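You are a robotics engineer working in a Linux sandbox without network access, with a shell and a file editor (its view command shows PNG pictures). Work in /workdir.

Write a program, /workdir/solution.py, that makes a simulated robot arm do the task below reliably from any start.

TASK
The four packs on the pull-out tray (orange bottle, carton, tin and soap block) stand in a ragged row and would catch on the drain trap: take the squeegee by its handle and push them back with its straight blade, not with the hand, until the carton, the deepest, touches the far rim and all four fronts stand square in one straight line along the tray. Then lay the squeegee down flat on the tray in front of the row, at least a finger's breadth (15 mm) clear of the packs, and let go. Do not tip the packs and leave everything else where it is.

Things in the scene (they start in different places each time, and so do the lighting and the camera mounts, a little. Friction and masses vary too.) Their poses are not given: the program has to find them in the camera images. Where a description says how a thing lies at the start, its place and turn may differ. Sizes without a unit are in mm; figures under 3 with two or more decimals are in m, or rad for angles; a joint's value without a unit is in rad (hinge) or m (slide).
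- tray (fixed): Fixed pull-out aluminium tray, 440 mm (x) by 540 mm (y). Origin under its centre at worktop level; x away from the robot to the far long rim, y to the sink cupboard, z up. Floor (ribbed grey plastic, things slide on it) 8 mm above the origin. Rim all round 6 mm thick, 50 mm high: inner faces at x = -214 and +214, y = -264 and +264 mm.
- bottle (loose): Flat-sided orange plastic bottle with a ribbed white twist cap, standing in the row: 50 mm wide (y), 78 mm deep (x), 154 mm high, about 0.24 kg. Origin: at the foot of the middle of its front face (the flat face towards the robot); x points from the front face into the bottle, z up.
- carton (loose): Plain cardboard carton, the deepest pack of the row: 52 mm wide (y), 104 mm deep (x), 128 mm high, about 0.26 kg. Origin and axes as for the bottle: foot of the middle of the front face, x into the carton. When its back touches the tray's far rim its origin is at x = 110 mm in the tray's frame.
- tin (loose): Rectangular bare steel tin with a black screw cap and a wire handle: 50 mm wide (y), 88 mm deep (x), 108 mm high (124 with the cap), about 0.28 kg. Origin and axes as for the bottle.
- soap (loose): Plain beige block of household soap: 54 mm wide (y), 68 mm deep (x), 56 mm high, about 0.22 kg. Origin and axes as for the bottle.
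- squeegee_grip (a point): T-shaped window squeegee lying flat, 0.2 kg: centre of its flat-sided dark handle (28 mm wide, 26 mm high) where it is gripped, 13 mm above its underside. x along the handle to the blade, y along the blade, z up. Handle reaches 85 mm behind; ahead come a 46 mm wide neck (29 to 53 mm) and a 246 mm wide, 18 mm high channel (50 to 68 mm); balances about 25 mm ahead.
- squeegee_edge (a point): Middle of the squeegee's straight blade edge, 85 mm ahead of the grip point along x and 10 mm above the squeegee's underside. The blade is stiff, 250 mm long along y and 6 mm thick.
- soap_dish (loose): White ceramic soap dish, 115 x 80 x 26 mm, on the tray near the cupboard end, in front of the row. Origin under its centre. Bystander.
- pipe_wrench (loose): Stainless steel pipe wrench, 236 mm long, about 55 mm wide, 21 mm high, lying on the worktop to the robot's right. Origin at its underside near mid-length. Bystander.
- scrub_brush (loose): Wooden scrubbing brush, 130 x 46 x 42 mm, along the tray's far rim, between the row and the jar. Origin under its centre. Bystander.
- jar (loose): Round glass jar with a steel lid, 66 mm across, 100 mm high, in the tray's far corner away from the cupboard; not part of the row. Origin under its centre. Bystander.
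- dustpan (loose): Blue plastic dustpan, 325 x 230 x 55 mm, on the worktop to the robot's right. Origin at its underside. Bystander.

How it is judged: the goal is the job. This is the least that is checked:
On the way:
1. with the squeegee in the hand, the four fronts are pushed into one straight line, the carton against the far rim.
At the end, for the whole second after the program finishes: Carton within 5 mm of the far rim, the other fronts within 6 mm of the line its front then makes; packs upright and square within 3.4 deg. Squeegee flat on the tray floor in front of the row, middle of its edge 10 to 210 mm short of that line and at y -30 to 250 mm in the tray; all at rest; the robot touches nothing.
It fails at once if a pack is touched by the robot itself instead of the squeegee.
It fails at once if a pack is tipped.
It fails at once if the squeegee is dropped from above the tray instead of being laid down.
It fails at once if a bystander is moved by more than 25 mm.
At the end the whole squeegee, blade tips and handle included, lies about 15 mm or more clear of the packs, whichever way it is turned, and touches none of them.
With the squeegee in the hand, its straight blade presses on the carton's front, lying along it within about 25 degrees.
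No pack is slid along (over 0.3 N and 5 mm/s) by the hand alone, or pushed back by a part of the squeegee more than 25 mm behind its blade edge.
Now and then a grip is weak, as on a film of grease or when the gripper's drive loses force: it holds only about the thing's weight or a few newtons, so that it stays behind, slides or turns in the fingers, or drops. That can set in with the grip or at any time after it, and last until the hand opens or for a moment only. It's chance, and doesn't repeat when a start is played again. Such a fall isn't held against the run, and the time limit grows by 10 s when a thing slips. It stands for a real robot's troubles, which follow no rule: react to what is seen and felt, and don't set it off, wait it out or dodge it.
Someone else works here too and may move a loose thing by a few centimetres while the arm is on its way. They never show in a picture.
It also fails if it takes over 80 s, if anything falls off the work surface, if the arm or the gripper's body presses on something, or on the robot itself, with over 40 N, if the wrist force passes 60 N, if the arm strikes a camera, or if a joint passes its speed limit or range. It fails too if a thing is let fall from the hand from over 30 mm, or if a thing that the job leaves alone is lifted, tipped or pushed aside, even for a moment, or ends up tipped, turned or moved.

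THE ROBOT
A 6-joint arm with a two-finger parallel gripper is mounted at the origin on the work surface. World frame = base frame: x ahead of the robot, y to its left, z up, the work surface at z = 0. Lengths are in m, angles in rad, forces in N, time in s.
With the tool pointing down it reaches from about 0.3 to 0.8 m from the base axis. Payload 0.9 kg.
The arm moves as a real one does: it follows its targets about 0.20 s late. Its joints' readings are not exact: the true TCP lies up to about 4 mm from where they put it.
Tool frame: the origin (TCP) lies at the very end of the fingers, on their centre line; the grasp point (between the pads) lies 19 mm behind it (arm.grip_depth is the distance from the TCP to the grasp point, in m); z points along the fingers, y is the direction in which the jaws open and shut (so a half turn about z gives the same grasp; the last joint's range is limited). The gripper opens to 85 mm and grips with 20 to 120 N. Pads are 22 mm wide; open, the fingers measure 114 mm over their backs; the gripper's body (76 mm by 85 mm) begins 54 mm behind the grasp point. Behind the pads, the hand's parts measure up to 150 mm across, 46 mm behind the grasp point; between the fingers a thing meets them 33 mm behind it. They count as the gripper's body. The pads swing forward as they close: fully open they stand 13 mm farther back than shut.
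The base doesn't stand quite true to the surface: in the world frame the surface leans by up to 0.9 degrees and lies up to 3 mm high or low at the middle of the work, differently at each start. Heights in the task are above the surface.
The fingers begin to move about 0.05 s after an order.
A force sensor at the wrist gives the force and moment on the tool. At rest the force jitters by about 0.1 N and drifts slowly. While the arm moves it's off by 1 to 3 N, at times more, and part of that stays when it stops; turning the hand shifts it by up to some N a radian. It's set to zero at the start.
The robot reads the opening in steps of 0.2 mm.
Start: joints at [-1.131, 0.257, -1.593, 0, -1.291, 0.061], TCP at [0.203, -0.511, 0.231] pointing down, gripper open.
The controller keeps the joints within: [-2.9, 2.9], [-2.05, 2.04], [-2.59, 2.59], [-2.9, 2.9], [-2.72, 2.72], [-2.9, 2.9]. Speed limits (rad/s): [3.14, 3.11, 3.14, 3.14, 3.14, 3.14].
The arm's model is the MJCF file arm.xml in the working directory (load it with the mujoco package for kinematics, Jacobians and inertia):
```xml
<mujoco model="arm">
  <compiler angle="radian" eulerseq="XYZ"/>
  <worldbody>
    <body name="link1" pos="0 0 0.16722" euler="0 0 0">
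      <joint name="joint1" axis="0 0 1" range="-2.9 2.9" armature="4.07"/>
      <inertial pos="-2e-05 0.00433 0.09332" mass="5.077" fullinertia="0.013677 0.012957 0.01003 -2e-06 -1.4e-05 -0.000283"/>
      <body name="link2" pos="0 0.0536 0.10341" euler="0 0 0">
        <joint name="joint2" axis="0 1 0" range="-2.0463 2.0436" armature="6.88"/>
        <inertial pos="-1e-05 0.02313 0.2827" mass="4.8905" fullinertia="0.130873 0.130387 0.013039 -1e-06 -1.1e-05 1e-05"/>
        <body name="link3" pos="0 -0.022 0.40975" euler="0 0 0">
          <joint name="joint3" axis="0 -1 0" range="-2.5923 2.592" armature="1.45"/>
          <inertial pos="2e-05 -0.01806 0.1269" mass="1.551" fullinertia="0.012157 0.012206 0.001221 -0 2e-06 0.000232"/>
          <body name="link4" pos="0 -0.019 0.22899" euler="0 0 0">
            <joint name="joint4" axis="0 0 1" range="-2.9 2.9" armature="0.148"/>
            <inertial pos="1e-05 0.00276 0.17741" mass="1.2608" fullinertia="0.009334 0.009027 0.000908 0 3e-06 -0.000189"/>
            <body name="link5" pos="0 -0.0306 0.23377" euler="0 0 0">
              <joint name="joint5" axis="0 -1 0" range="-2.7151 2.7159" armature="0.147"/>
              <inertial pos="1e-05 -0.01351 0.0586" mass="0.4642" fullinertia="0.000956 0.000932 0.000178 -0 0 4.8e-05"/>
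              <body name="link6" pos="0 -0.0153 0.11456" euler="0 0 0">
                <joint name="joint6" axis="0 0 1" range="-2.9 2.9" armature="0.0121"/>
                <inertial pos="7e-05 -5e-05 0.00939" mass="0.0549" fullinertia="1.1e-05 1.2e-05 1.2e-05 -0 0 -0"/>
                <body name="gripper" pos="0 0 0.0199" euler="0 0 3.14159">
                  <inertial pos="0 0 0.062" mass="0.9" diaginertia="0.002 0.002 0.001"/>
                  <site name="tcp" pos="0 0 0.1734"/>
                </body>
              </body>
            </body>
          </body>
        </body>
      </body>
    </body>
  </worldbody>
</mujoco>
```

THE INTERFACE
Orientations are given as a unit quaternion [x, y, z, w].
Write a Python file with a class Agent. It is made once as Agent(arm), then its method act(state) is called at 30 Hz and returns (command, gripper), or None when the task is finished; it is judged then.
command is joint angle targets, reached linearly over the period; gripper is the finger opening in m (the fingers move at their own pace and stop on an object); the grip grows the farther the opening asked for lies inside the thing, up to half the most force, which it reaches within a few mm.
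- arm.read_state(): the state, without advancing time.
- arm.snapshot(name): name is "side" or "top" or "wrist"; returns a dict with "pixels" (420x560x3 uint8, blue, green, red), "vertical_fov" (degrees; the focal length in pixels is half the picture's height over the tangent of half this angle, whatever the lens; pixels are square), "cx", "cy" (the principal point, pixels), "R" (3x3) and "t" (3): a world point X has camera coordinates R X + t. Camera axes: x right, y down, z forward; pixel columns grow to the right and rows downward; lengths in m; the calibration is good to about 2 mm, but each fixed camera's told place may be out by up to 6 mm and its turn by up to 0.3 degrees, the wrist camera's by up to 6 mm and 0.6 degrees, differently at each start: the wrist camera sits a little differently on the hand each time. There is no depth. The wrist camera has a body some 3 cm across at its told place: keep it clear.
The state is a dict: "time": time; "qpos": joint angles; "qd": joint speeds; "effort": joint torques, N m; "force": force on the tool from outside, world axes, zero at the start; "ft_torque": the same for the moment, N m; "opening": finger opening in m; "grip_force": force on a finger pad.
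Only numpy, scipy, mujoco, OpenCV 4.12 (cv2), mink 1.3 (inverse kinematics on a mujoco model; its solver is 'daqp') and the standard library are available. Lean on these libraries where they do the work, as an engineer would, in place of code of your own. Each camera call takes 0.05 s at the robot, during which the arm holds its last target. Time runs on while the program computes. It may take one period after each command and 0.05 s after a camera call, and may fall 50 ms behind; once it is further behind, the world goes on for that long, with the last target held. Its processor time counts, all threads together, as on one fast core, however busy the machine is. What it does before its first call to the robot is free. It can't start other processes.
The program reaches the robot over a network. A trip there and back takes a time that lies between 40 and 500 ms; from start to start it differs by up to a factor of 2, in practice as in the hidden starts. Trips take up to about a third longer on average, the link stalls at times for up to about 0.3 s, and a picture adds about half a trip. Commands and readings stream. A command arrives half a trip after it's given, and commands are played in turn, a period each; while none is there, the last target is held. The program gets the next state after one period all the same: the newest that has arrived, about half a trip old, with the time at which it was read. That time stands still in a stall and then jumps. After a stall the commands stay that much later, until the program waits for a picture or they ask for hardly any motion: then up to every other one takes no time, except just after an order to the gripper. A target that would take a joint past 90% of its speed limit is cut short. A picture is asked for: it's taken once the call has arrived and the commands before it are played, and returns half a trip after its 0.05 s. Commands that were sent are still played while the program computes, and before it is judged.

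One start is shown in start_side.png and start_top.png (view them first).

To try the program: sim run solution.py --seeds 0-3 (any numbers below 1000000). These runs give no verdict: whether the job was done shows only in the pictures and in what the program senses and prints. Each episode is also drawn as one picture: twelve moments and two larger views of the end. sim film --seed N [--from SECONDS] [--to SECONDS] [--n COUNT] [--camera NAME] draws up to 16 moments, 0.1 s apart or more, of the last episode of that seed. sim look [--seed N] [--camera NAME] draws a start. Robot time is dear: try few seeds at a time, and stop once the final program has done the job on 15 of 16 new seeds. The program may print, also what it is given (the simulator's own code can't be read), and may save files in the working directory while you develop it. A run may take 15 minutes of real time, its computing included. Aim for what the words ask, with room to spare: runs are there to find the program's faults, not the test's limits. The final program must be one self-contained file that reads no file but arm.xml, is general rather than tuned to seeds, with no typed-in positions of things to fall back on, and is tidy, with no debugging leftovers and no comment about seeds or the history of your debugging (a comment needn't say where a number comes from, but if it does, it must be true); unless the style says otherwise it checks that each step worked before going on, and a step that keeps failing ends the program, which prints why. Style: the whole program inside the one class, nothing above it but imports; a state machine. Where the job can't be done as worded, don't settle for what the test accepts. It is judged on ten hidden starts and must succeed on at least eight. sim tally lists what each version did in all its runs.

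```bash
cd /workdir; ls -la; cat arm.xml | head -5; sim --help; nproc; python3 -V
```

View /workdir/start_side.png

View /workdir/start_top.png

```text
total 688
drwxr-xr-x  3 agent agent   4096 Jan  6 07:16 .
drwxr-xr-x 23 root  root    4096 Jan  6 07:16 ..
-rw-r--r--  1 agent agent   2078 Jan  1  1970 arm.xml
drwxr-xr-x  2 agent agent   4096 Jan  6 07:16 pics
-rw-r--r--  1 agent agent 360853 Jan  1  1970 start_side.png
-rw-r--r--  1 agent agent 321903 Jan  1  1970 start_top.png
<mujoco model="arm">
  <compiler angle="radian" eulerseq="XYZ"/>
  <worldbody>
    <body name="link1" pos="0 0 0.16722" euler="0 0 0">
      <joint name="joint1" axis="0 0 1" range="-2.9 2.9" armature="4.07"/>
usage: sim [-h] {run,look,film,tally} ...

positional arguments:
  {run,look,film,tally}

options:
  -h, --help            show this help message and exit
4
Python 3.13.15
```

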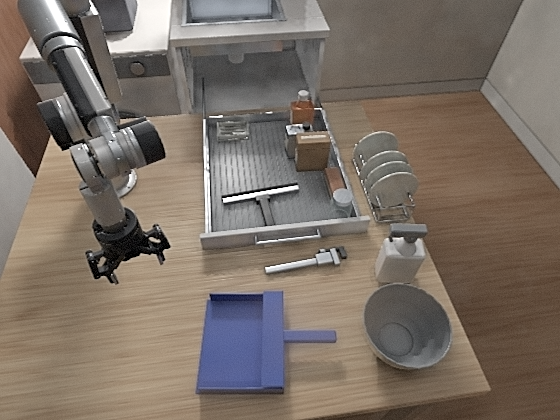

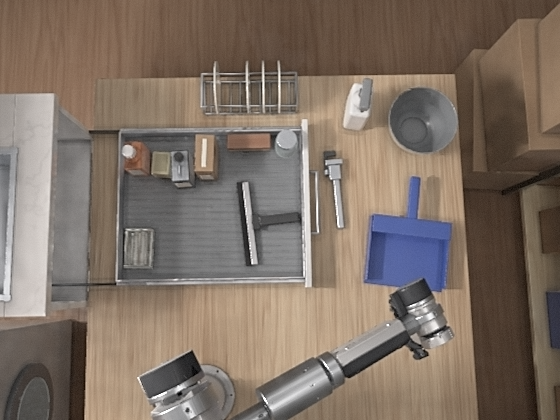

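```bash
cd /workdir; sim run -h; sim look -h; sim film -h; ls pics; for s in 1 2 3 4 5 6; do sim look --seed $s; done; ls pics
```

```text
usage: sim run [-h] [--seeds SEEDS] [--film] program

positional arguments:
  program

options:
  -h, --help     show this help message and exit
  --seeds SEEDS
  --film
usage: sim look [-h] [--seed SEED] [--camera CAMERA]

options:
  -h, --help       show this help message and exit
  --seed SEED
  --camera CAMERA
usage: sim film [-h] [--seed SEED] [--from START] [--to STOP] [--n N]
                [--camera CAMERA]

options:
  -h, --help       show this help message and exit
  --seed SEED
  --from START
  --to STOP
  --n N
  --camera CAMERA
picture: /workdir/pics/look_1.png
picture: /workdir/pics/look_2.png
picture: /workdir/pics/look_3.png
picture: /workdir/pics/look_4.png
picture: /workdir/pics/look_5.png
picture: /workdir/pics/look_6.png
look_1.png
look_2.png
look_3.png
look_4.png
look_5.png
look_6.png
```

```bash
cd /workdir; python3 -c "
import cv2,numpy as np
ims=[cv2.imread(f'pics/look_{s}.png') for s in range(1,7)]
print(ims[0].shape)
cv2.imwrite('m.png',np.vstack([np.hstack(ims[i:i+2]) for i in (0,2,4)]))"
```

View /workdir/m.png

```text
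(420, 560, 3)
```

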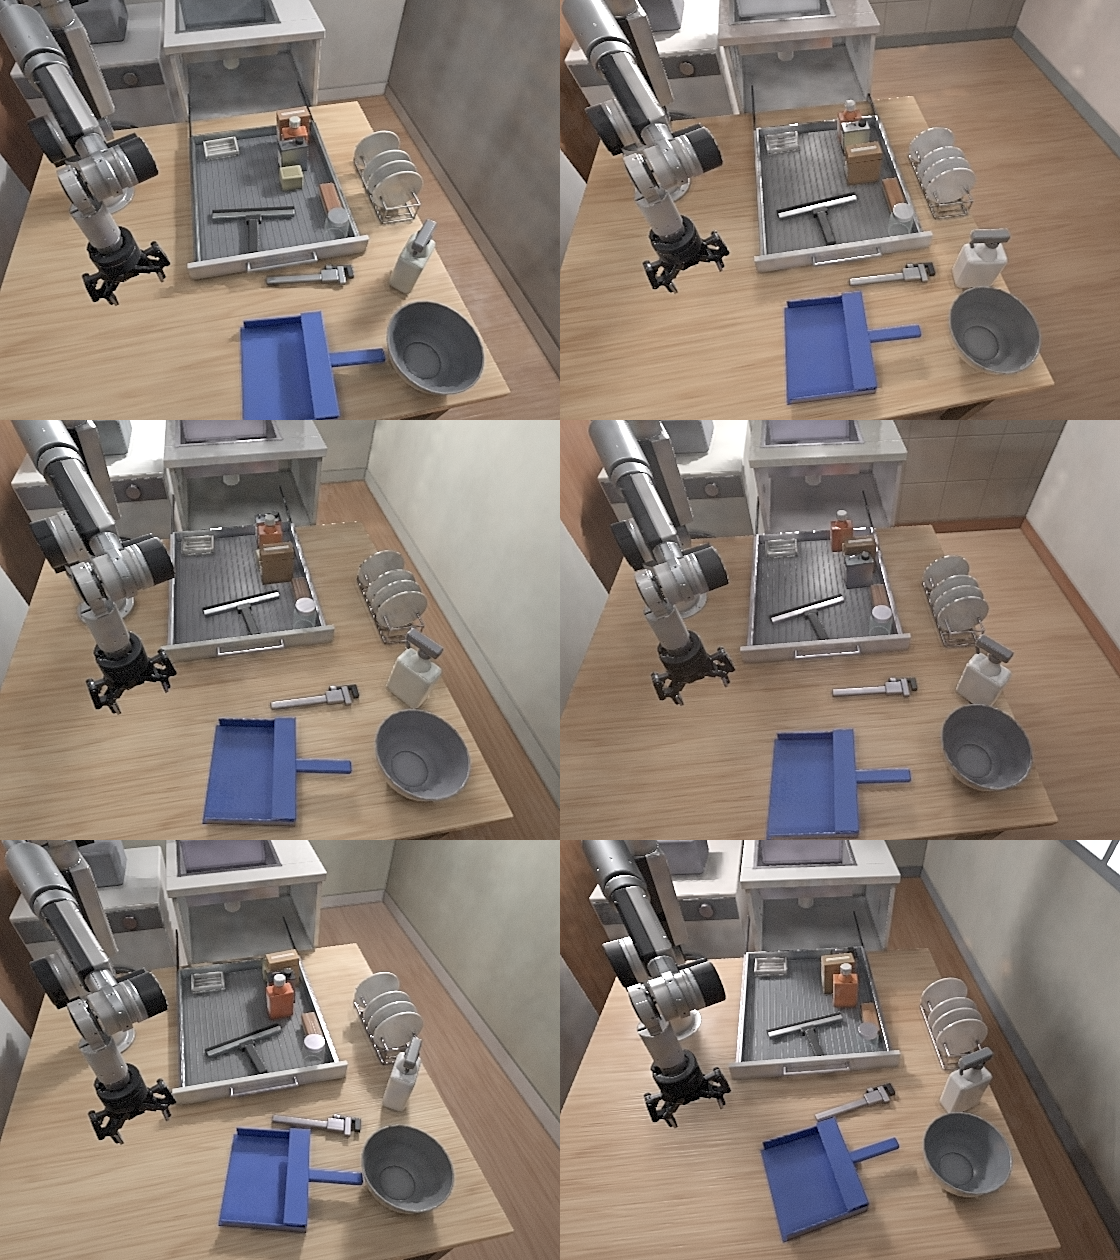

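```bash
cd /workdir; for s in 1 2 3 4 5 6 7 8 9 10 11 12; do sim look --seed $s --camera top; done; sim look --seed 1 --camera wrist; ls pics
```

```text
picture: /workdir/pics/look_7.png
picture: /workdir/pics/look_8.png
picture: /workdir/pics/look_9.png
picture: /workdir/pics/look_10.png
picture: /workdir/pics/look_11.png
picture: /workdir/pics/look_12.png
picture: /workdir/pics/look_13.png
picture: /workdir/pics/look_14.png
picture: /workdir/pics/look_15.png
picture: /workdir/pics/look_16.png
picture: /workdir/pics/look_17.png
picture: /workdir/pics/look_18.png
picture: /workdir/pics/look_19.png
look_1.png
look_10.png
look_11.png
look_12.png
look_13.png
look_14.png
look_15.png
look_16.png
look_17.png
look_18.png
look_19.png
look_2.png
look_3.png
look_4.png
look_5.png
look_6.png
look_7.png
look_8.png
look_9.png
```

```bash
cd /workdir; python3 -c "
import cv2,numpy as np
ims=[cv2.resize(cv2.imread(f'pics/look_{s}.png')[60:330,50:380],None,fx=1.7,fy=1.7,interpolation=cv2.INTER_CUBIC) for s in range(7,19)]
cv2.imwrite('m.png',np.vstack([np.hstack(ims[i:i+3]) for i in (0,3,6,9)]))"
```

View /workdir/m.png

View /workdir/pics/look_19.png

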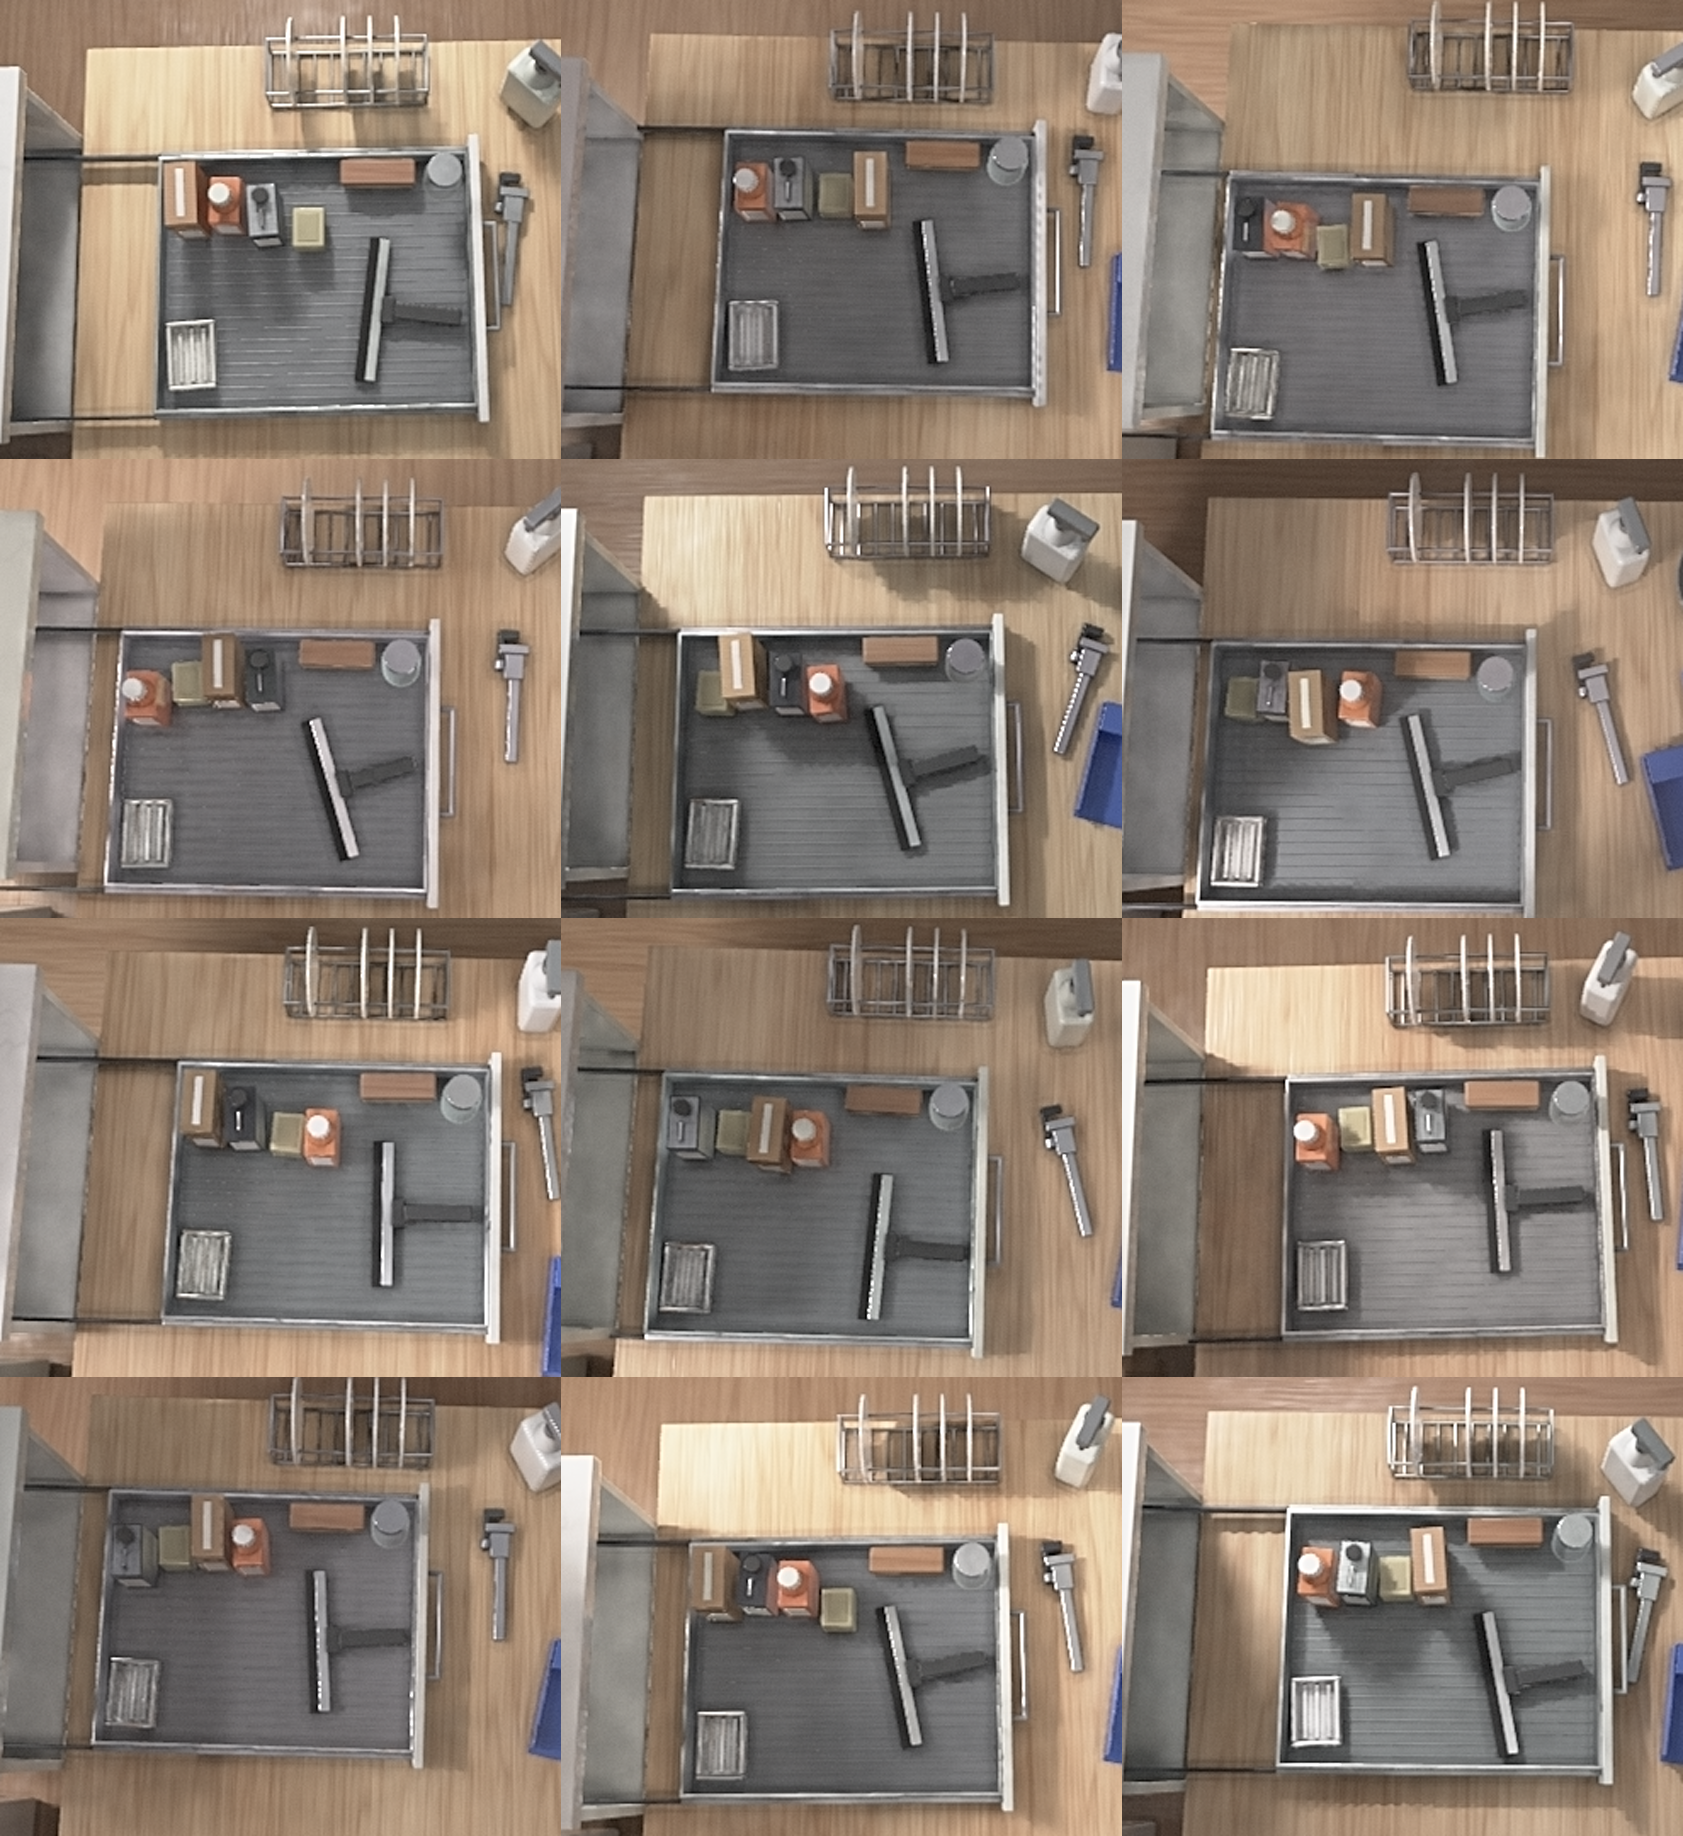

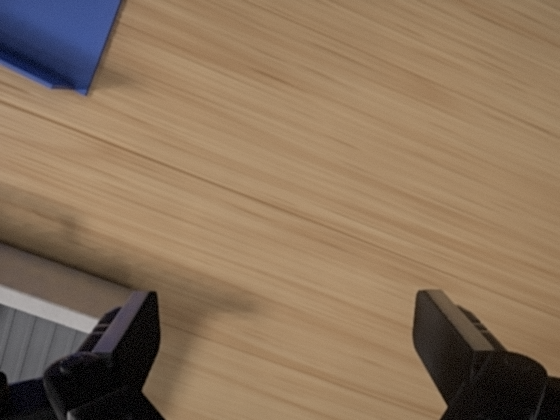

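```bash
cd /workdir; mkdir -p data; cat > probe.py <<'E'
import numpy as np, mujoco, mink, pickle, time, os
from scipy.spatial.transform import Rotation as Rot
class Agent:
    def __init__(s, arm):
        s.arm=arm; s.m=mujoco.MjModel.from_xml_path('arm.xml'); s.c=mink.Configuration(s.m)
        s.t=mink.FrameTask('tcp','site',1.0,0.5); s.g=None; s.log=[]
    def fk(s,q):
        s.c.update(np.array(q)); T=s.c.get_transform_frame_to_world('tcp','site'); return T.translation().copy(),T.rotation().as_matrix()
    def ik(s,p,R,q):
        s.c.update(np.array(q)); s.t.set_target(mink.SE3.from_rotation_and_translation(mink.SO3.from_matrix(R),p))
        for i in range(30):
            v=mink.solve_ik(s.c,[s.t],1.0,'daqp',1e-4); s.c.integrate_inplace(v,1.0)
            if np.abs(v).max()<1e-5: break
        return s.c.q.copy()
    def snap(s,n):
        t0=s.arm.read_state()['time']
        d=s.arm.snapshot(n); d['name']=n; d['state']=s.arm.read_state(); d['q']=s.q.copy(); s.log.append(d)
        p,R=s.fk(d['state']['qpos']); C=-d['R'].T@d['t']
        print(n,t0,d['state']['time'],d['vertical_fov'],d['cx'],d['cy'],C.round(4),'tool',(R.T@(C-p)).round(4),(d['R']@R).round(3).tolist())
    def run(s):
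        s.q=np.array(s.st['qpos']); print(s.st, s.fk(s.q), s.arm.grip_depth)
        s.snap('top'); s.snap('side'); s.snap('wrist')
        p0,R0=s.fk(s.q); y0=np.arctan2(R0[1,0],R0[0,0])
        for p,y in [((0.45,-0.2,0.25),y0+1.2),((0.45,0.0,0.25),y0+1.2),((0.45,0.0,0.25),y0+2.77),((0.45,-0.1,0.15),y0+2.77)]:
            R=Rot.from_euler('z',y).as_matrix()@np.diag([1,-1,-1.]); q1=s.ik(np.array(p),R,s.q); q0=s.q.copy(); print(q1,y)
            for i in range(60):
                u=(i+1)/60; s.q=q0+(q1-q0)*u*u*(3-2*u); yield s.q,0.085
            for i in range(15): yield s.q,0.085
            s.snap('wrist'); s.snap('top')
        pickle.dump(s.log,open('data/probe_%d.pkl'%len(os.listdir('data')),'wb'))
    def act(s,st):
        s.st=st
        if s.g is None: s.g=s.run()
        return next(s.g,None)
E
sim run probe.py --seeds 1; ls data
```

```text
seed 1: ran (16.32 s)
  peaks (forces smoothed over 0.04 s; joint_speed as a share of its limit): {'wrist_N': 0.53, 'joint_speed': 0.35}
  printed:
    {'time': 0.0, 'qpos': array([-1.13140596e+00,  2.57656962e-01, -1.59395307e+00,  6.59721652e-05,
           -1.29110157e+00,  6.06007809e-02]), 'qd': array([-0.00037296,  0.00039799, -0.00164377, -0.00044549,  0.00204106,
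            0.0016233 ]), 'effort': array([  0.25575704, -20.50880571,  16.80776169,  -0.58312127,
             0.04051478,   0.02540885]), 'force': array([0., 0., 0.]), 'ft_torque': array([0.01137648, 0.00758388, 0.00428678]), 'grip_force': 0.0, 'opening': 0.0854} (array([ 0.20329073, -0.51073598,  0.23074312]), array([[ 3.69781404e-01, -9.29118689e-01, -4.18602752e-04],
           [-9.29118107e-01, -3.69781641e-01,  1.03963634e-03],
           [-1.12073716e-03,  4.49321126e-06, -9.99999372e-01]])) 0.0187
    top 0.0 0.3167 43.827870028691734 277.0886805981344 212.79519777867793 [ 0.305  -0.1937  1.5431] tool [-0.2583 -0.2117 -1.312 ] [[0.922, 0.388, 0.003], [-0.384, 0.911, 0.15], [0.056, -0.14, 0.989]]
    side 0.3167 0.7083 57.08700076273812 278.8787849574994 206.74392879402515 [ 0.4317 -0.9235  0.9237] tool [ 0.4674 -0.0595 -0.6929] [[0.529, -0.848, 0.031], [0.641, 0.423, 0.64], [-0.556, -0.319, 0.768]]
    wrist 0.7083 1.1083 52.51475769840572 269.482775805477 213.6906794026019 [ 0.2371 -0.5725  0.3728] tool [ 0.0695 -0.0085 -0.1418] [[0.0, 1.0, -0.001], [-0.961, 0.0, -0.275], [-0.275, 0.001, 0.961]]
    [-3.50550632e-01  1.08605530e-01 -1.72473913e+00 -1.01539773e-10
     -1.30824799e+00 -3.58525639e-01] 0.007977660723851976
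    wrist 3.6833 4.1333 52.51475769840572 269.482775805477 213.6906794026019 [ 0.5194 -0.1915  0.3917] tool [ 0.0695 -0.0082 -0.1417] [[-0.0, 1.0, -0.001], [-0.962, -0.001, -0.275], [-0.275, 0.001, 0.962]]
    top 4.1333 4.6167 43.827870028691734 277.0886805981344 212.79519777867793 [ 0.305  -0.1937  1.5431] tool [-0.145  -0.0075 -1.2931] [[-0.028, 1.0, 0.004], [-0.988, -0.028, 0.15], [0.15, 0.0, 0.989]]
    [ 7.40677043e-02  6.14497805e-03 -1.83258829e+00 -1.46075226e-11
     -1.30285939e+00  6.60926972e-02] 0.007977660723851976
    wrist 7.0833 7.5917 52.51475769840572 269.482775805477 213.6906794026019 [0.5195 0.0088 0.3917] tool [ 0.0696 -0.0084 -0.1417] [[0.0, 1.0, -0.001], [-0.961, -0.0, -0.275], [-0.275, 0.001, 0.961]]
    top 7.5917 8.0333 43.827870028691734 277.0886805981344 212.79519777867793 [ 0.305  -0.1937  1.5431] tool [-0.1466  0.1925 -1.2931] [[-0.028, 1.0, 0.004], [-0.988, -0.028, 0.15], [0.15, 0.0, 0.989]]
    [ 7.40677086e-02  6.14497573e-03 -1.83258829e+00 -2.46997094e-09
     -1.30285939e+00 -1.50390730e+00] 1.577977660723852
    wrist 10.5333 11.0167 52.51475769840572 269.482775805477 213.6906794026019 [0.441  0.0695 0.3918] tool [ 0.0696 -0.0085 -0.1418] [[-0.0, 1.0, -0.001], [-0.961, -0.001, -0.275], [-0.275, 0.001, 0.961]]
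    top 11.0167 11.4917 43.827870028691734 277.0886805981344 212.79519777867793 [ 0.305  -0.1937  1.5431] tool [-0.1926 -0.1464 -1.2931] [[-1.0, -0.027, 0.004], [0.027, -0.988, 0.15], [-0.0, 0.15, 0.989]]
    [-1.46368128e-01  1.27768216e-01 -1.93644332e+00 -6.77683051e-10
     -1.07738112e+00 -1.72434313e+00] 1.577977660723852
    wrist 13.9833 14.4667 52.51475769840572 269.482775805477 213.6906794026019 [ 0.441  -0.0304  0.2919] tool [ 0.0696 -0.0085 -0.1419] [[0.001, 1.0, -0.001], [-0.961, 0.0, -0.275], [-0.275, 0.001, 0.961]]
    top 14.4667 14.8833 43.827870028691734 277.0886805981344 212.79519777867793 [ 0.305  -0.1937  1.5431] tool [-0.0926 -0.1457 -1.3931] [[-1.0, -0.027, 0.004], [0.027, -0.988, 0.15], [-0.0, 0.15, 0.989]]
seed 1 drawn, picture: /workdir/pics/film_1_1.png
1 run
probe_0.pkl
```

```bash
cd /workdir; python3 -c "
import cv2,numpy as np,pickle
L=pickle.load(open('data/probe_0.pkl','rb'))
ims=[L[i]['pixels'] for i in (3,5,7,9,6,10)]
cv2.imwrite('m.png',cv2.resize(np.vstack([np.hstack(ims[i:i+2]) for i in (0,2,4)]),None,fx=1.4,fy=1.4,interpolation=cv2.INTER_CUBIC))"
```

View /workdir/m.png

View /workdir/pics/film_1_1.png

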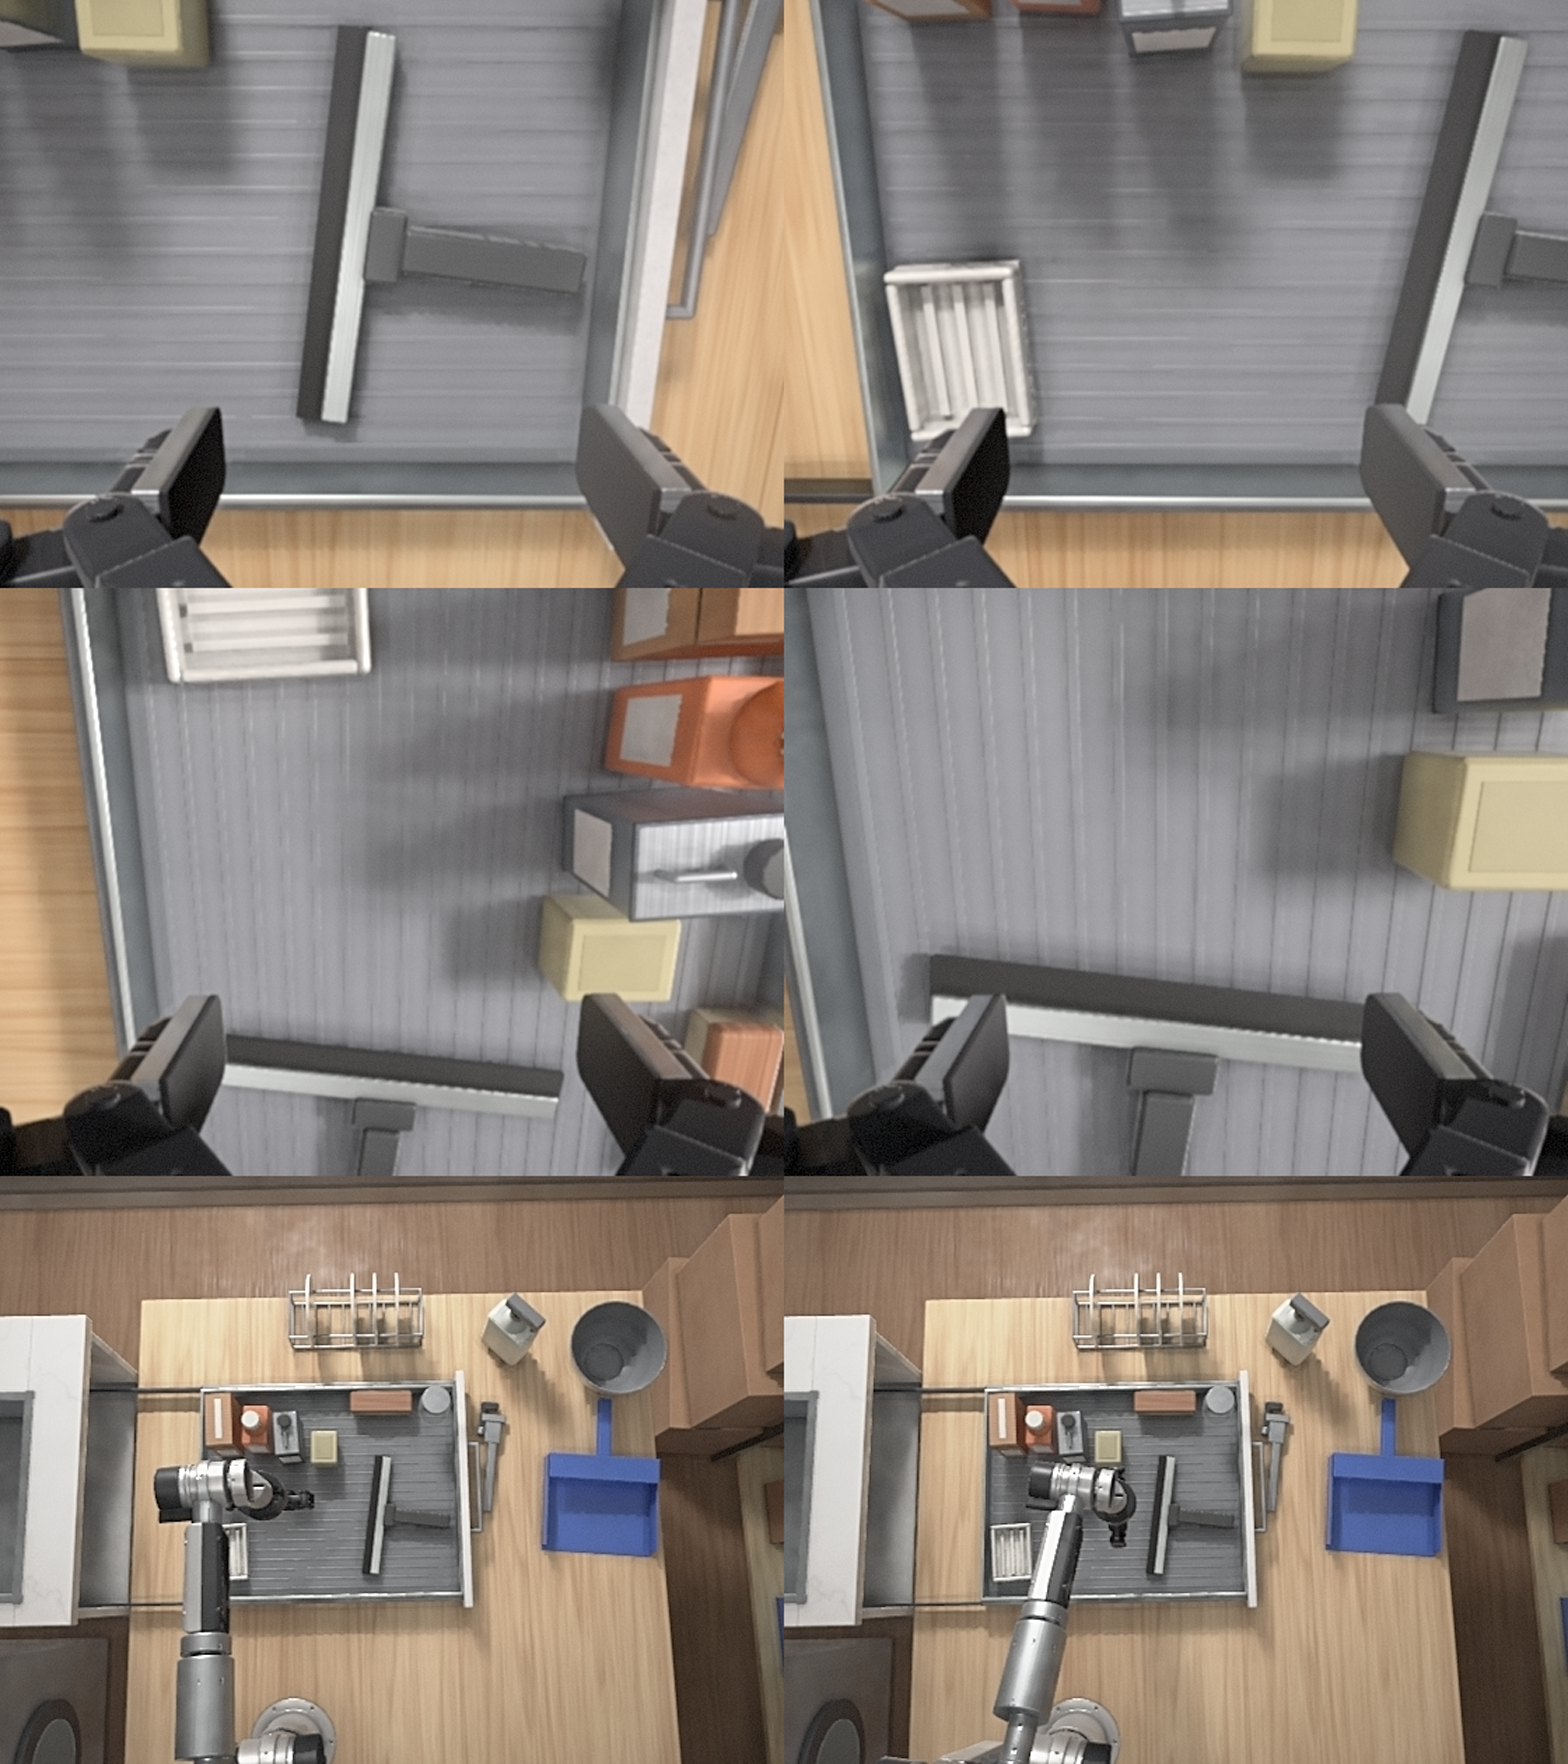

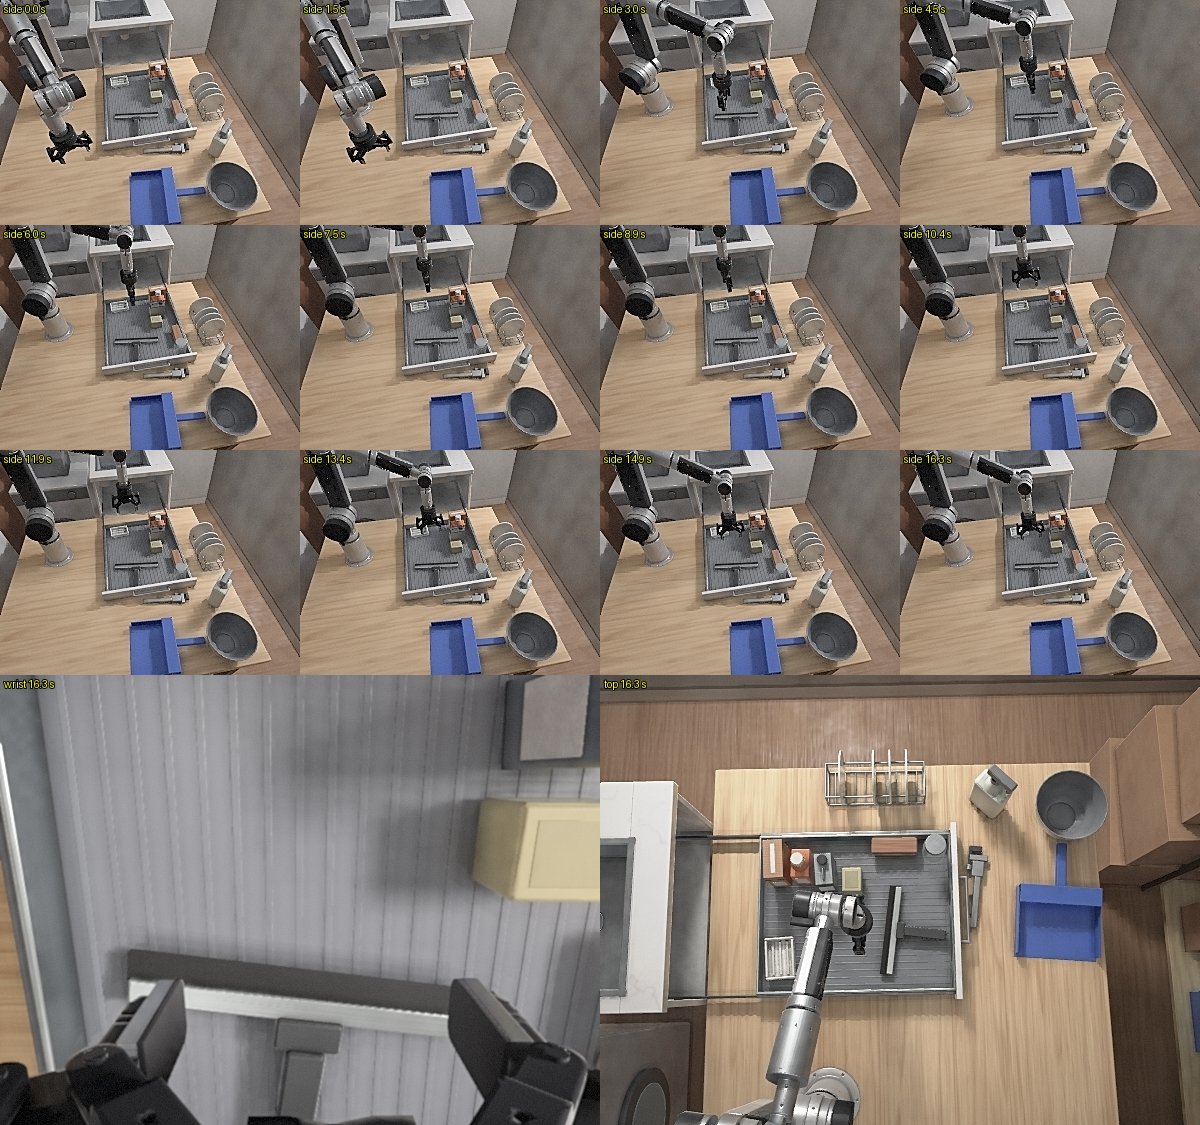

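```bash
cd /workdir; cat > u.py <<'E'
import cv2,numpy as np,pickle
def proj(d,P):
    f=210/np.tan(np.radians(d['vertical_fov'])/2); c=P@d['R'].T+d['t']
    return c[...,:2]/c[...,2:]*f+[d['cx'],d['cy']]
def ortho(d,x0,x1,y0,y1,z,s):
    X,Y=np.meshgrid(np.arange(x1,x0,-s),np.arange(y1,y0,-s),indexing='ij')
    uv=proj(d,np.stack([X,Y,X*0+z],-1)).astype('f4')
    return cv2.remap(d['pixels'],uv[...,0],uv[...,1],cv2.INTER_CUBIC)
E
python3 -c "
from u import *
L=pickle.load(open('data/probe_0.pkl','rb'))
a=ortho(L[0],0.2,0.76,-0.42,0.28,0.05,0.0008)
b=ortho(L[3],0.2,0.76,-0.42,0.28,0.05,0.0008)
c=ortho(L[5],0.2,0.76,-0.42,0.28,0.05,0.0008)
lab=cv2.cvtColor(a,cv2.COLOR_BGR2Lab)
d=cv2.cvtColor(np.clip((lab[...,2].astype(int)-118)*6,0,255).astype('u1'),cv2.COLOR_GRAY2BGR)
cv2.imwrite('m.png',np.vstack([np.hstack([a,d]),np.hstack([b,c])]))
"
```

View /workdir/m.png

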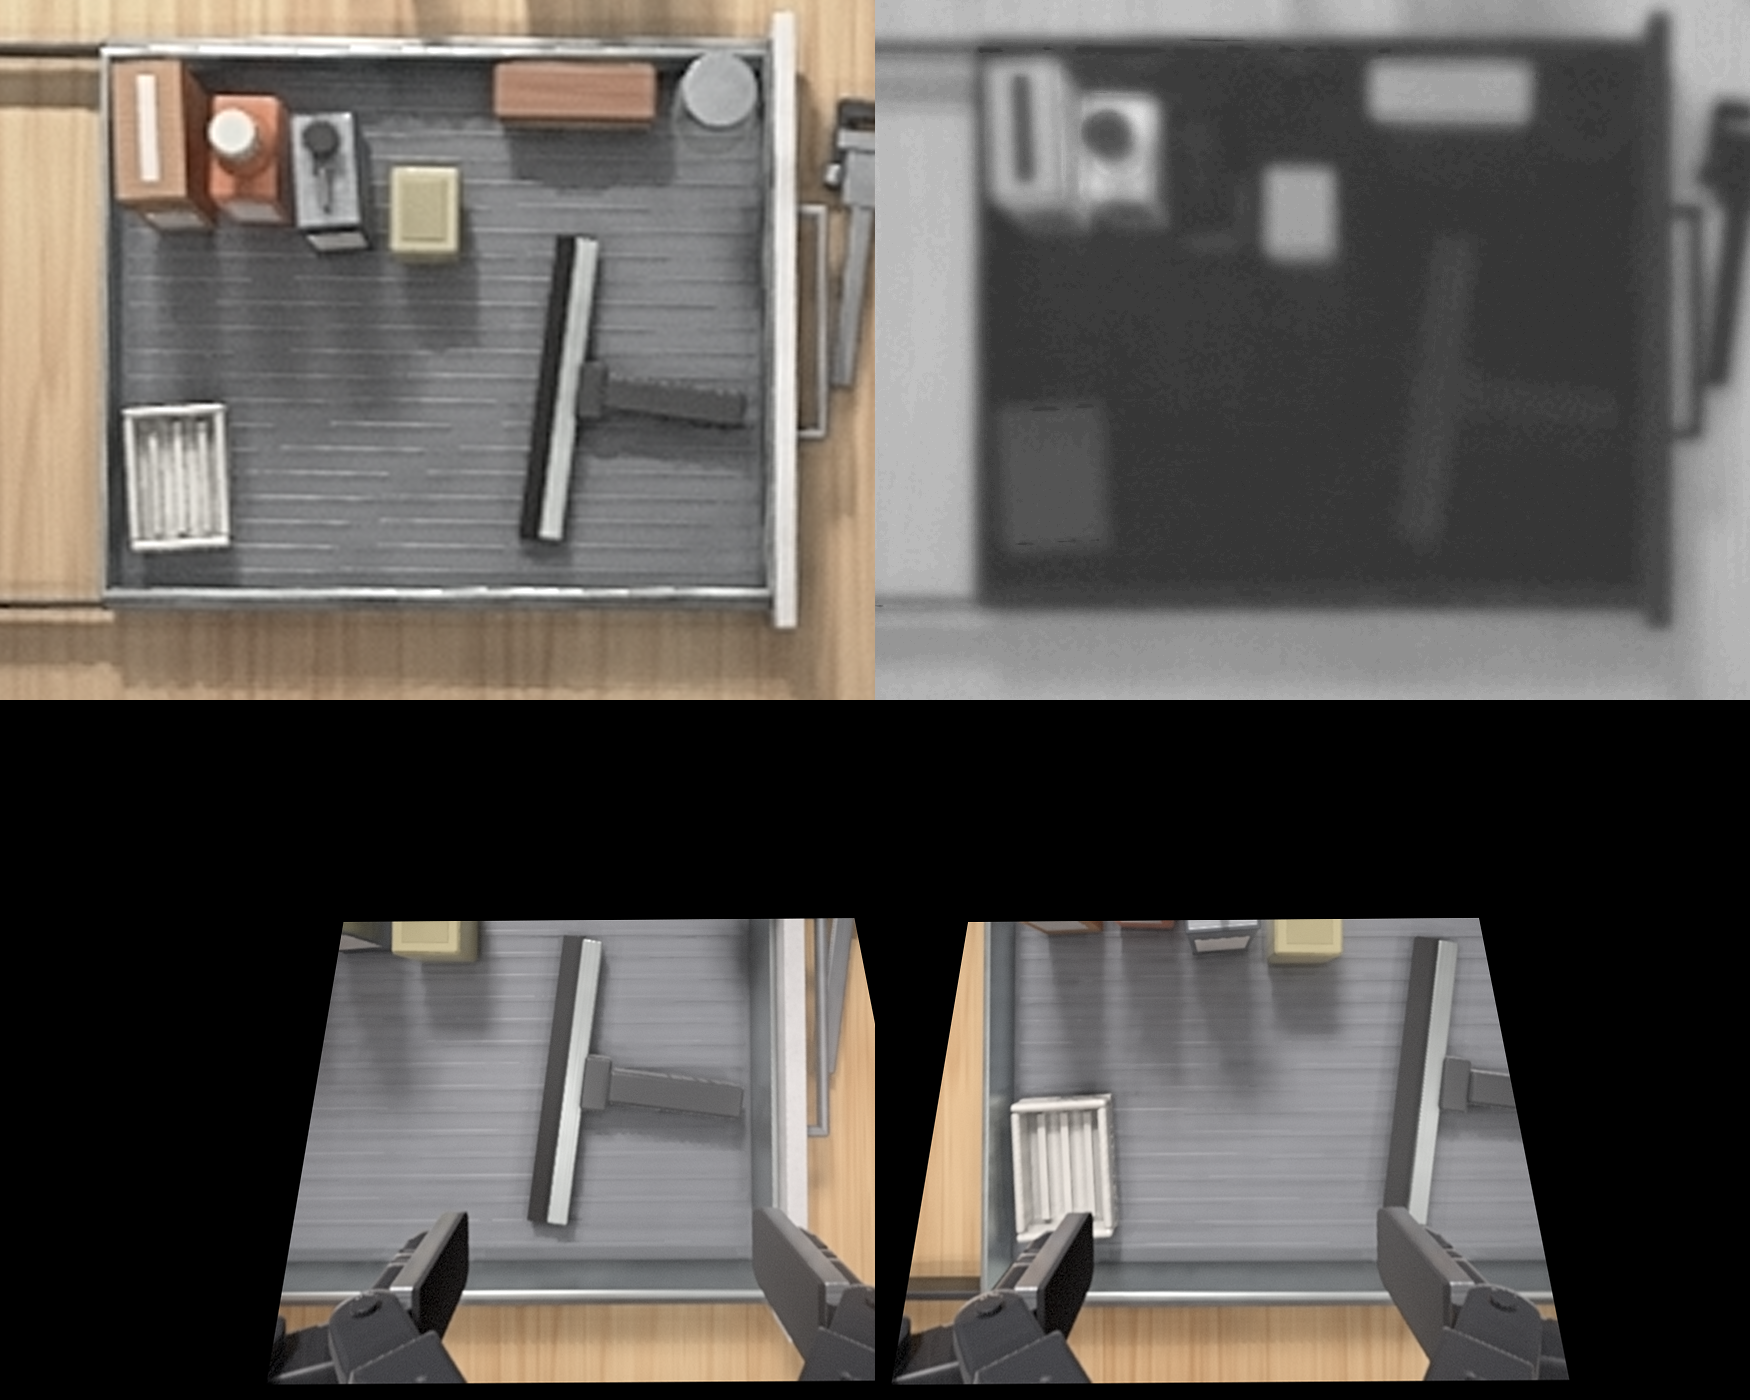

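```bash
cd /workdir; cat > exp.py <<'E'
import numpy as np, mujoco, mink, pickle, time, os, cv2
from scipy.spatial.transform import Rotation as Rot
def proj(d,P):
    f=210/np.tan(np.radians(d['vertical_fov'])/2); c=P@d['R'].T+d['t']
    return c[...,:2]/c[...,2:]*f+[d['cx'],d['cy']]
def place(pose,P):
    c,s=np.cos(pose[3]),np.sin(pose[3]); P=np.asarray(P,float)
    return np.stack([c*P[...,0]-s*P[...,1],s*P[...,0]+c*P[...,1],P[...,2]],-1)+pose[:3]
def ortho(d,img,pose,hx,hy,z,s):
    X,Y=np.meshgrid(np.arange(-hx,hx+s/2,s),np.arange(-hy,hy+s/2,s),indexing='ij')
    uv=proj(d,place(pose,np.stack([X,Y,X*0+z],-1))).astype('f4')
    return cv2.remap(img,uv[...,0],uv[...,1],cv2.INTER_LINEAR,borderMode=cv2.BORDER_REPLICATE),X,Y
def find_tray(d):
    lab=cv2.cvtColor(d['pixels'],cv2.COLOR_BGR2Lab).astype('f4'); g=np.clip((lab[...,2]-128-2)/8,0,1)
    best=(-9,)
    s=0.004
    X,Y=np.meshgrid(np.arange(-.24,.2401,s),np.arange(-.29,.3101,s)-.02,indexing='ij')
    T=((abs(X)>.22)|(Y>.27)|(Y<-.288)).astype('f4'); 
    for yaw in np.radians(np.arange(-6,6.1,1)):
        pose=np.array([.5,0,0,yaw]); o,XX,YY=ortho(d,g,pose,.4,.55,.05,s)
        r=cv2.matchTemplate(o,T,cv2.TM_CCOEFF_NORMED); i,j=np.unravel_index(r.argmax(),r.shape)
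        if r[i,j]>best[0]: best=(r[i,j],np.r_[place(pose,[XX[i,j]-X[0,0],YY[i,j]-Y[0,0],0]),yaw])
    return best
def find_sq(d,tray):
    g=np.log(cv2.cvtColor(d['pixels'],cv2.COLOR_BGR2GRAY).astype('f4')+10); s=0.003
    X,Y=np.meshgrid(np.arange(-.093,.0961,s),np.arange(-.135,.1351,s),indexing='ij')
    T=np.zeros_like(X,'f4'); T[(X>.068)&(X<.085)&(abs(Y)<.125)]=-1; T[(X>.05)&(X<.068)&(abs(Y)<.123)]=.7; T[(X>-.085)&(X<.05)&(abs(Y)<.014)]=-.5
    best=(-9,)
    for yaw in np.radians(np.arange(50,130,1.5)):
        pose=tray+[0,0,0,yaw]; o,XX,YY=ortho(d,g,pose,.33,.33,.024,s)
        r=cv2.matchTemplate(o,T-T.mean(),cv2.TM_CCORR); i,j=np.unravel_index(r.argmax(),r.shape)
        if r[i,j]>best[0]: best=(r[i,j],np.r_[place(pose,[XX[i,j]-X[0,0],YY[i,j]-Y[0,0],0.008]),pose[3]])
    return best
class Agent:
    def __init__(s, arm):
        s.arm=arm; s.m=mujoco.MjModel.from_xml_path('arm.xml'); s.c=mink.Configuration(s.m)
        s.t=mink.FrameTask('tcp','site',1.0,0.5); s.g=None; s.log=[]; s.tr=[]; s.grip=0.085; s.tag=''
    def fk(s,q):
        s.c.update(np.array(q)); T=s.c.get_transform_frame_to_world('tcp','site'); return T.translation().copy(),T.rotation().as_matrix()
    def ik(s,h):
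        R=Rot.from_euler('ZY',[h[3],-h[4]]).as_matrix()@np.diag([1,-1,-1.])
        s.c.update(s.q); s.t.set_target(mink.SE3.from_rotation_and_translation(mink.SO3.from_matrix(R),h[:3]))
        for i in range(5):
            v=mink.solve_ik(s.c,[s.t],1.0,'daqp',1e-6); s.c.integrate_inplace(v,1.0)
            if np.abs(v).max()<1e-4: break
        return s.c.q.copy()
    def snap(s,n,tag):
        d=s.arm.snapshot(n); d['name']=n; d['tag']=tag; d['state']=s.arm.read_state(); d['h']=s.h.copy(); d['fk']=s.fk(d['state']['qpos']); s.log.append(d); return d
    def go(s,h,T,hold=12):
        h0=s.h.copy(); h=np.r_[h,0.35]; n=int(T*30)
        for i in range(n):
            u=(i+1)/n; s.h=h0+(h-h0)*u**3*(10-15*u+6*u*u); s.q=s.ik(s.h); yield
        for i in range(hold): yield
    def creep(s,dirn,v,dist,F):
        f0=np.array(s.st['force'])
        for i in range(int(dist/v*30)):
            s.h[:3]+=np.array(dirn)*v/30; s.q=s.ik(s.h); yield
            if -(s.st['force']-f0)@dirn>F: break
        for i in range(25): yield
    def run(s):
        s.q=np.array(s.st['qpos']); p0,R0=s.fk(s.q); s.h=np.r_[p0,np.arctan2(R0[1,0],R0[0,0]),0]
        top=s.snap('top','start'); s.snap('side','start'); s.snap('wrist','start')
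        sc,tray=find_tray(top); sc2,sq=find_sq(top,tray); print(sc,tray,sc2,sq)
        yield from s.go(np.r_[place(tray,[0.0,0.11,0.24]),tray[3]],2.5); s.snap('wrist','survey')
        yield from s.go(np.r_[place(sq,[0.0,0,0.17]),sq[3]],2.2); w=s.snap('wrist','sq'); s.snap('top','sq')
        sc2,sq=find_sq(w,tray); print(sc2,sq)
        yield from s.go(np.r_[place(sq,[0.005,0,0.05]),sq[3]],1); s.snap('wrist','pre')
        s.grip=0.06
        yield from s.go(np.r_[place(sq,[0.005,0,0.016]),sq[3]],1,20); s.tag='floor'
        yield from s.creep([0,0,-1.],0.005,0.025,3); s.snap('wrist','floor'); print('floor',s.h,s.st['force']); s.tag='grasp'
        yield from s.go(s.h[:4]+[0,0,0.009,0],.5); s.grip=0.015
        for i in range(35): yield
        s.snap('wrist','gripped'); print(s.st['opening'],s.st['grip_force']); s.tag='lift'
        yield from s.go(s.h[:4]+[0,0,0.012,0],.6); s.snap('wrist','lifted'); z=s.h[2]; s.tag='carry'
        P=lambda x,y,a: np.r_[place(tray,[x,y,0])[:2],z,tray[3]+a]
        yield from s.go(P(-.06,-.13,1.3),1.2,0)
        yield from s.go(P(-.08,-.06,0.35),1.5,0)
        yield from s.go(P(-.075,0.0,0),1,0)
        yield from s.go(P(-.07,0.115,0),1.5); s.snap('wrist','prepush'); s.snap('top','prepush'); s.tag='push'
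        yield from s.go(P(.012,0.115,0),3,20); s.snap('wrist','short'); s.snap('top','short'); s.tag='seat'
        yield from s.creep(place(np.r_[0,0,0,tray[3]],[1,0,0]),0.004,0.04,8); s.snap('wrist','seated'); s.snap('top','seated');print('seat',s.h-P(0.03,.115,0),s.st['force']); s.tag='back'
        yield from s.go(P(-.015,0.115,0),1); s.snap('wrist','back'); s.snap('top','back'); s.tag='down'
        yield from s.creep([0,0,-1.],0.006,0.025,4); s.grip=0.05; s.tag='open'
        for i in range(25): yield
        yield from s.go(s.h[:4]+[-.02,0,0.1,0],1,0); s.grip=0.085
        yield from s.go(np.r_[place(tray,[0.0,0.11,0.24]),tray[3]],1.5); s.snap('wrist','end')
        pickle.dump((s.log,s.tr),open('data/exp_%d.pkl'%len(os.listdir('data')),'wb'))
    def act(s,st):
        s.st=st
        if s.g is None: s.g=s.run()
        if next(s.g,1): return None
        s.tr.append(dict(st,h=s.h.copy(),tag=s.tag,p=s.fk(st['qpos'])[0]))
        return s.q,s.grip
E
python3 -c "
from exp import *
L=pickle.load(open('data/probe_0.pkl','rb'))
t=time.time();r=find_tray(L[0]);print(r,time.time()-t);print(find_sq(L[0],r[1]),find_sq(L[3],r[1]),time.time()-t)
"
```

```text
(np.float32(0.6191962), array([ 0.5  , -0.068,  0.   ,  0.   ])) 0.699272632598877
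(np.float32(503.97992), array([ 0.44045104, -0.23297249,  0.008     ,  1.44862328])) (np.float32(400.95898), array([ 0.44008543, -0.23595013,  0.008     ,  1.44862328])) 2.1241719722747803
```

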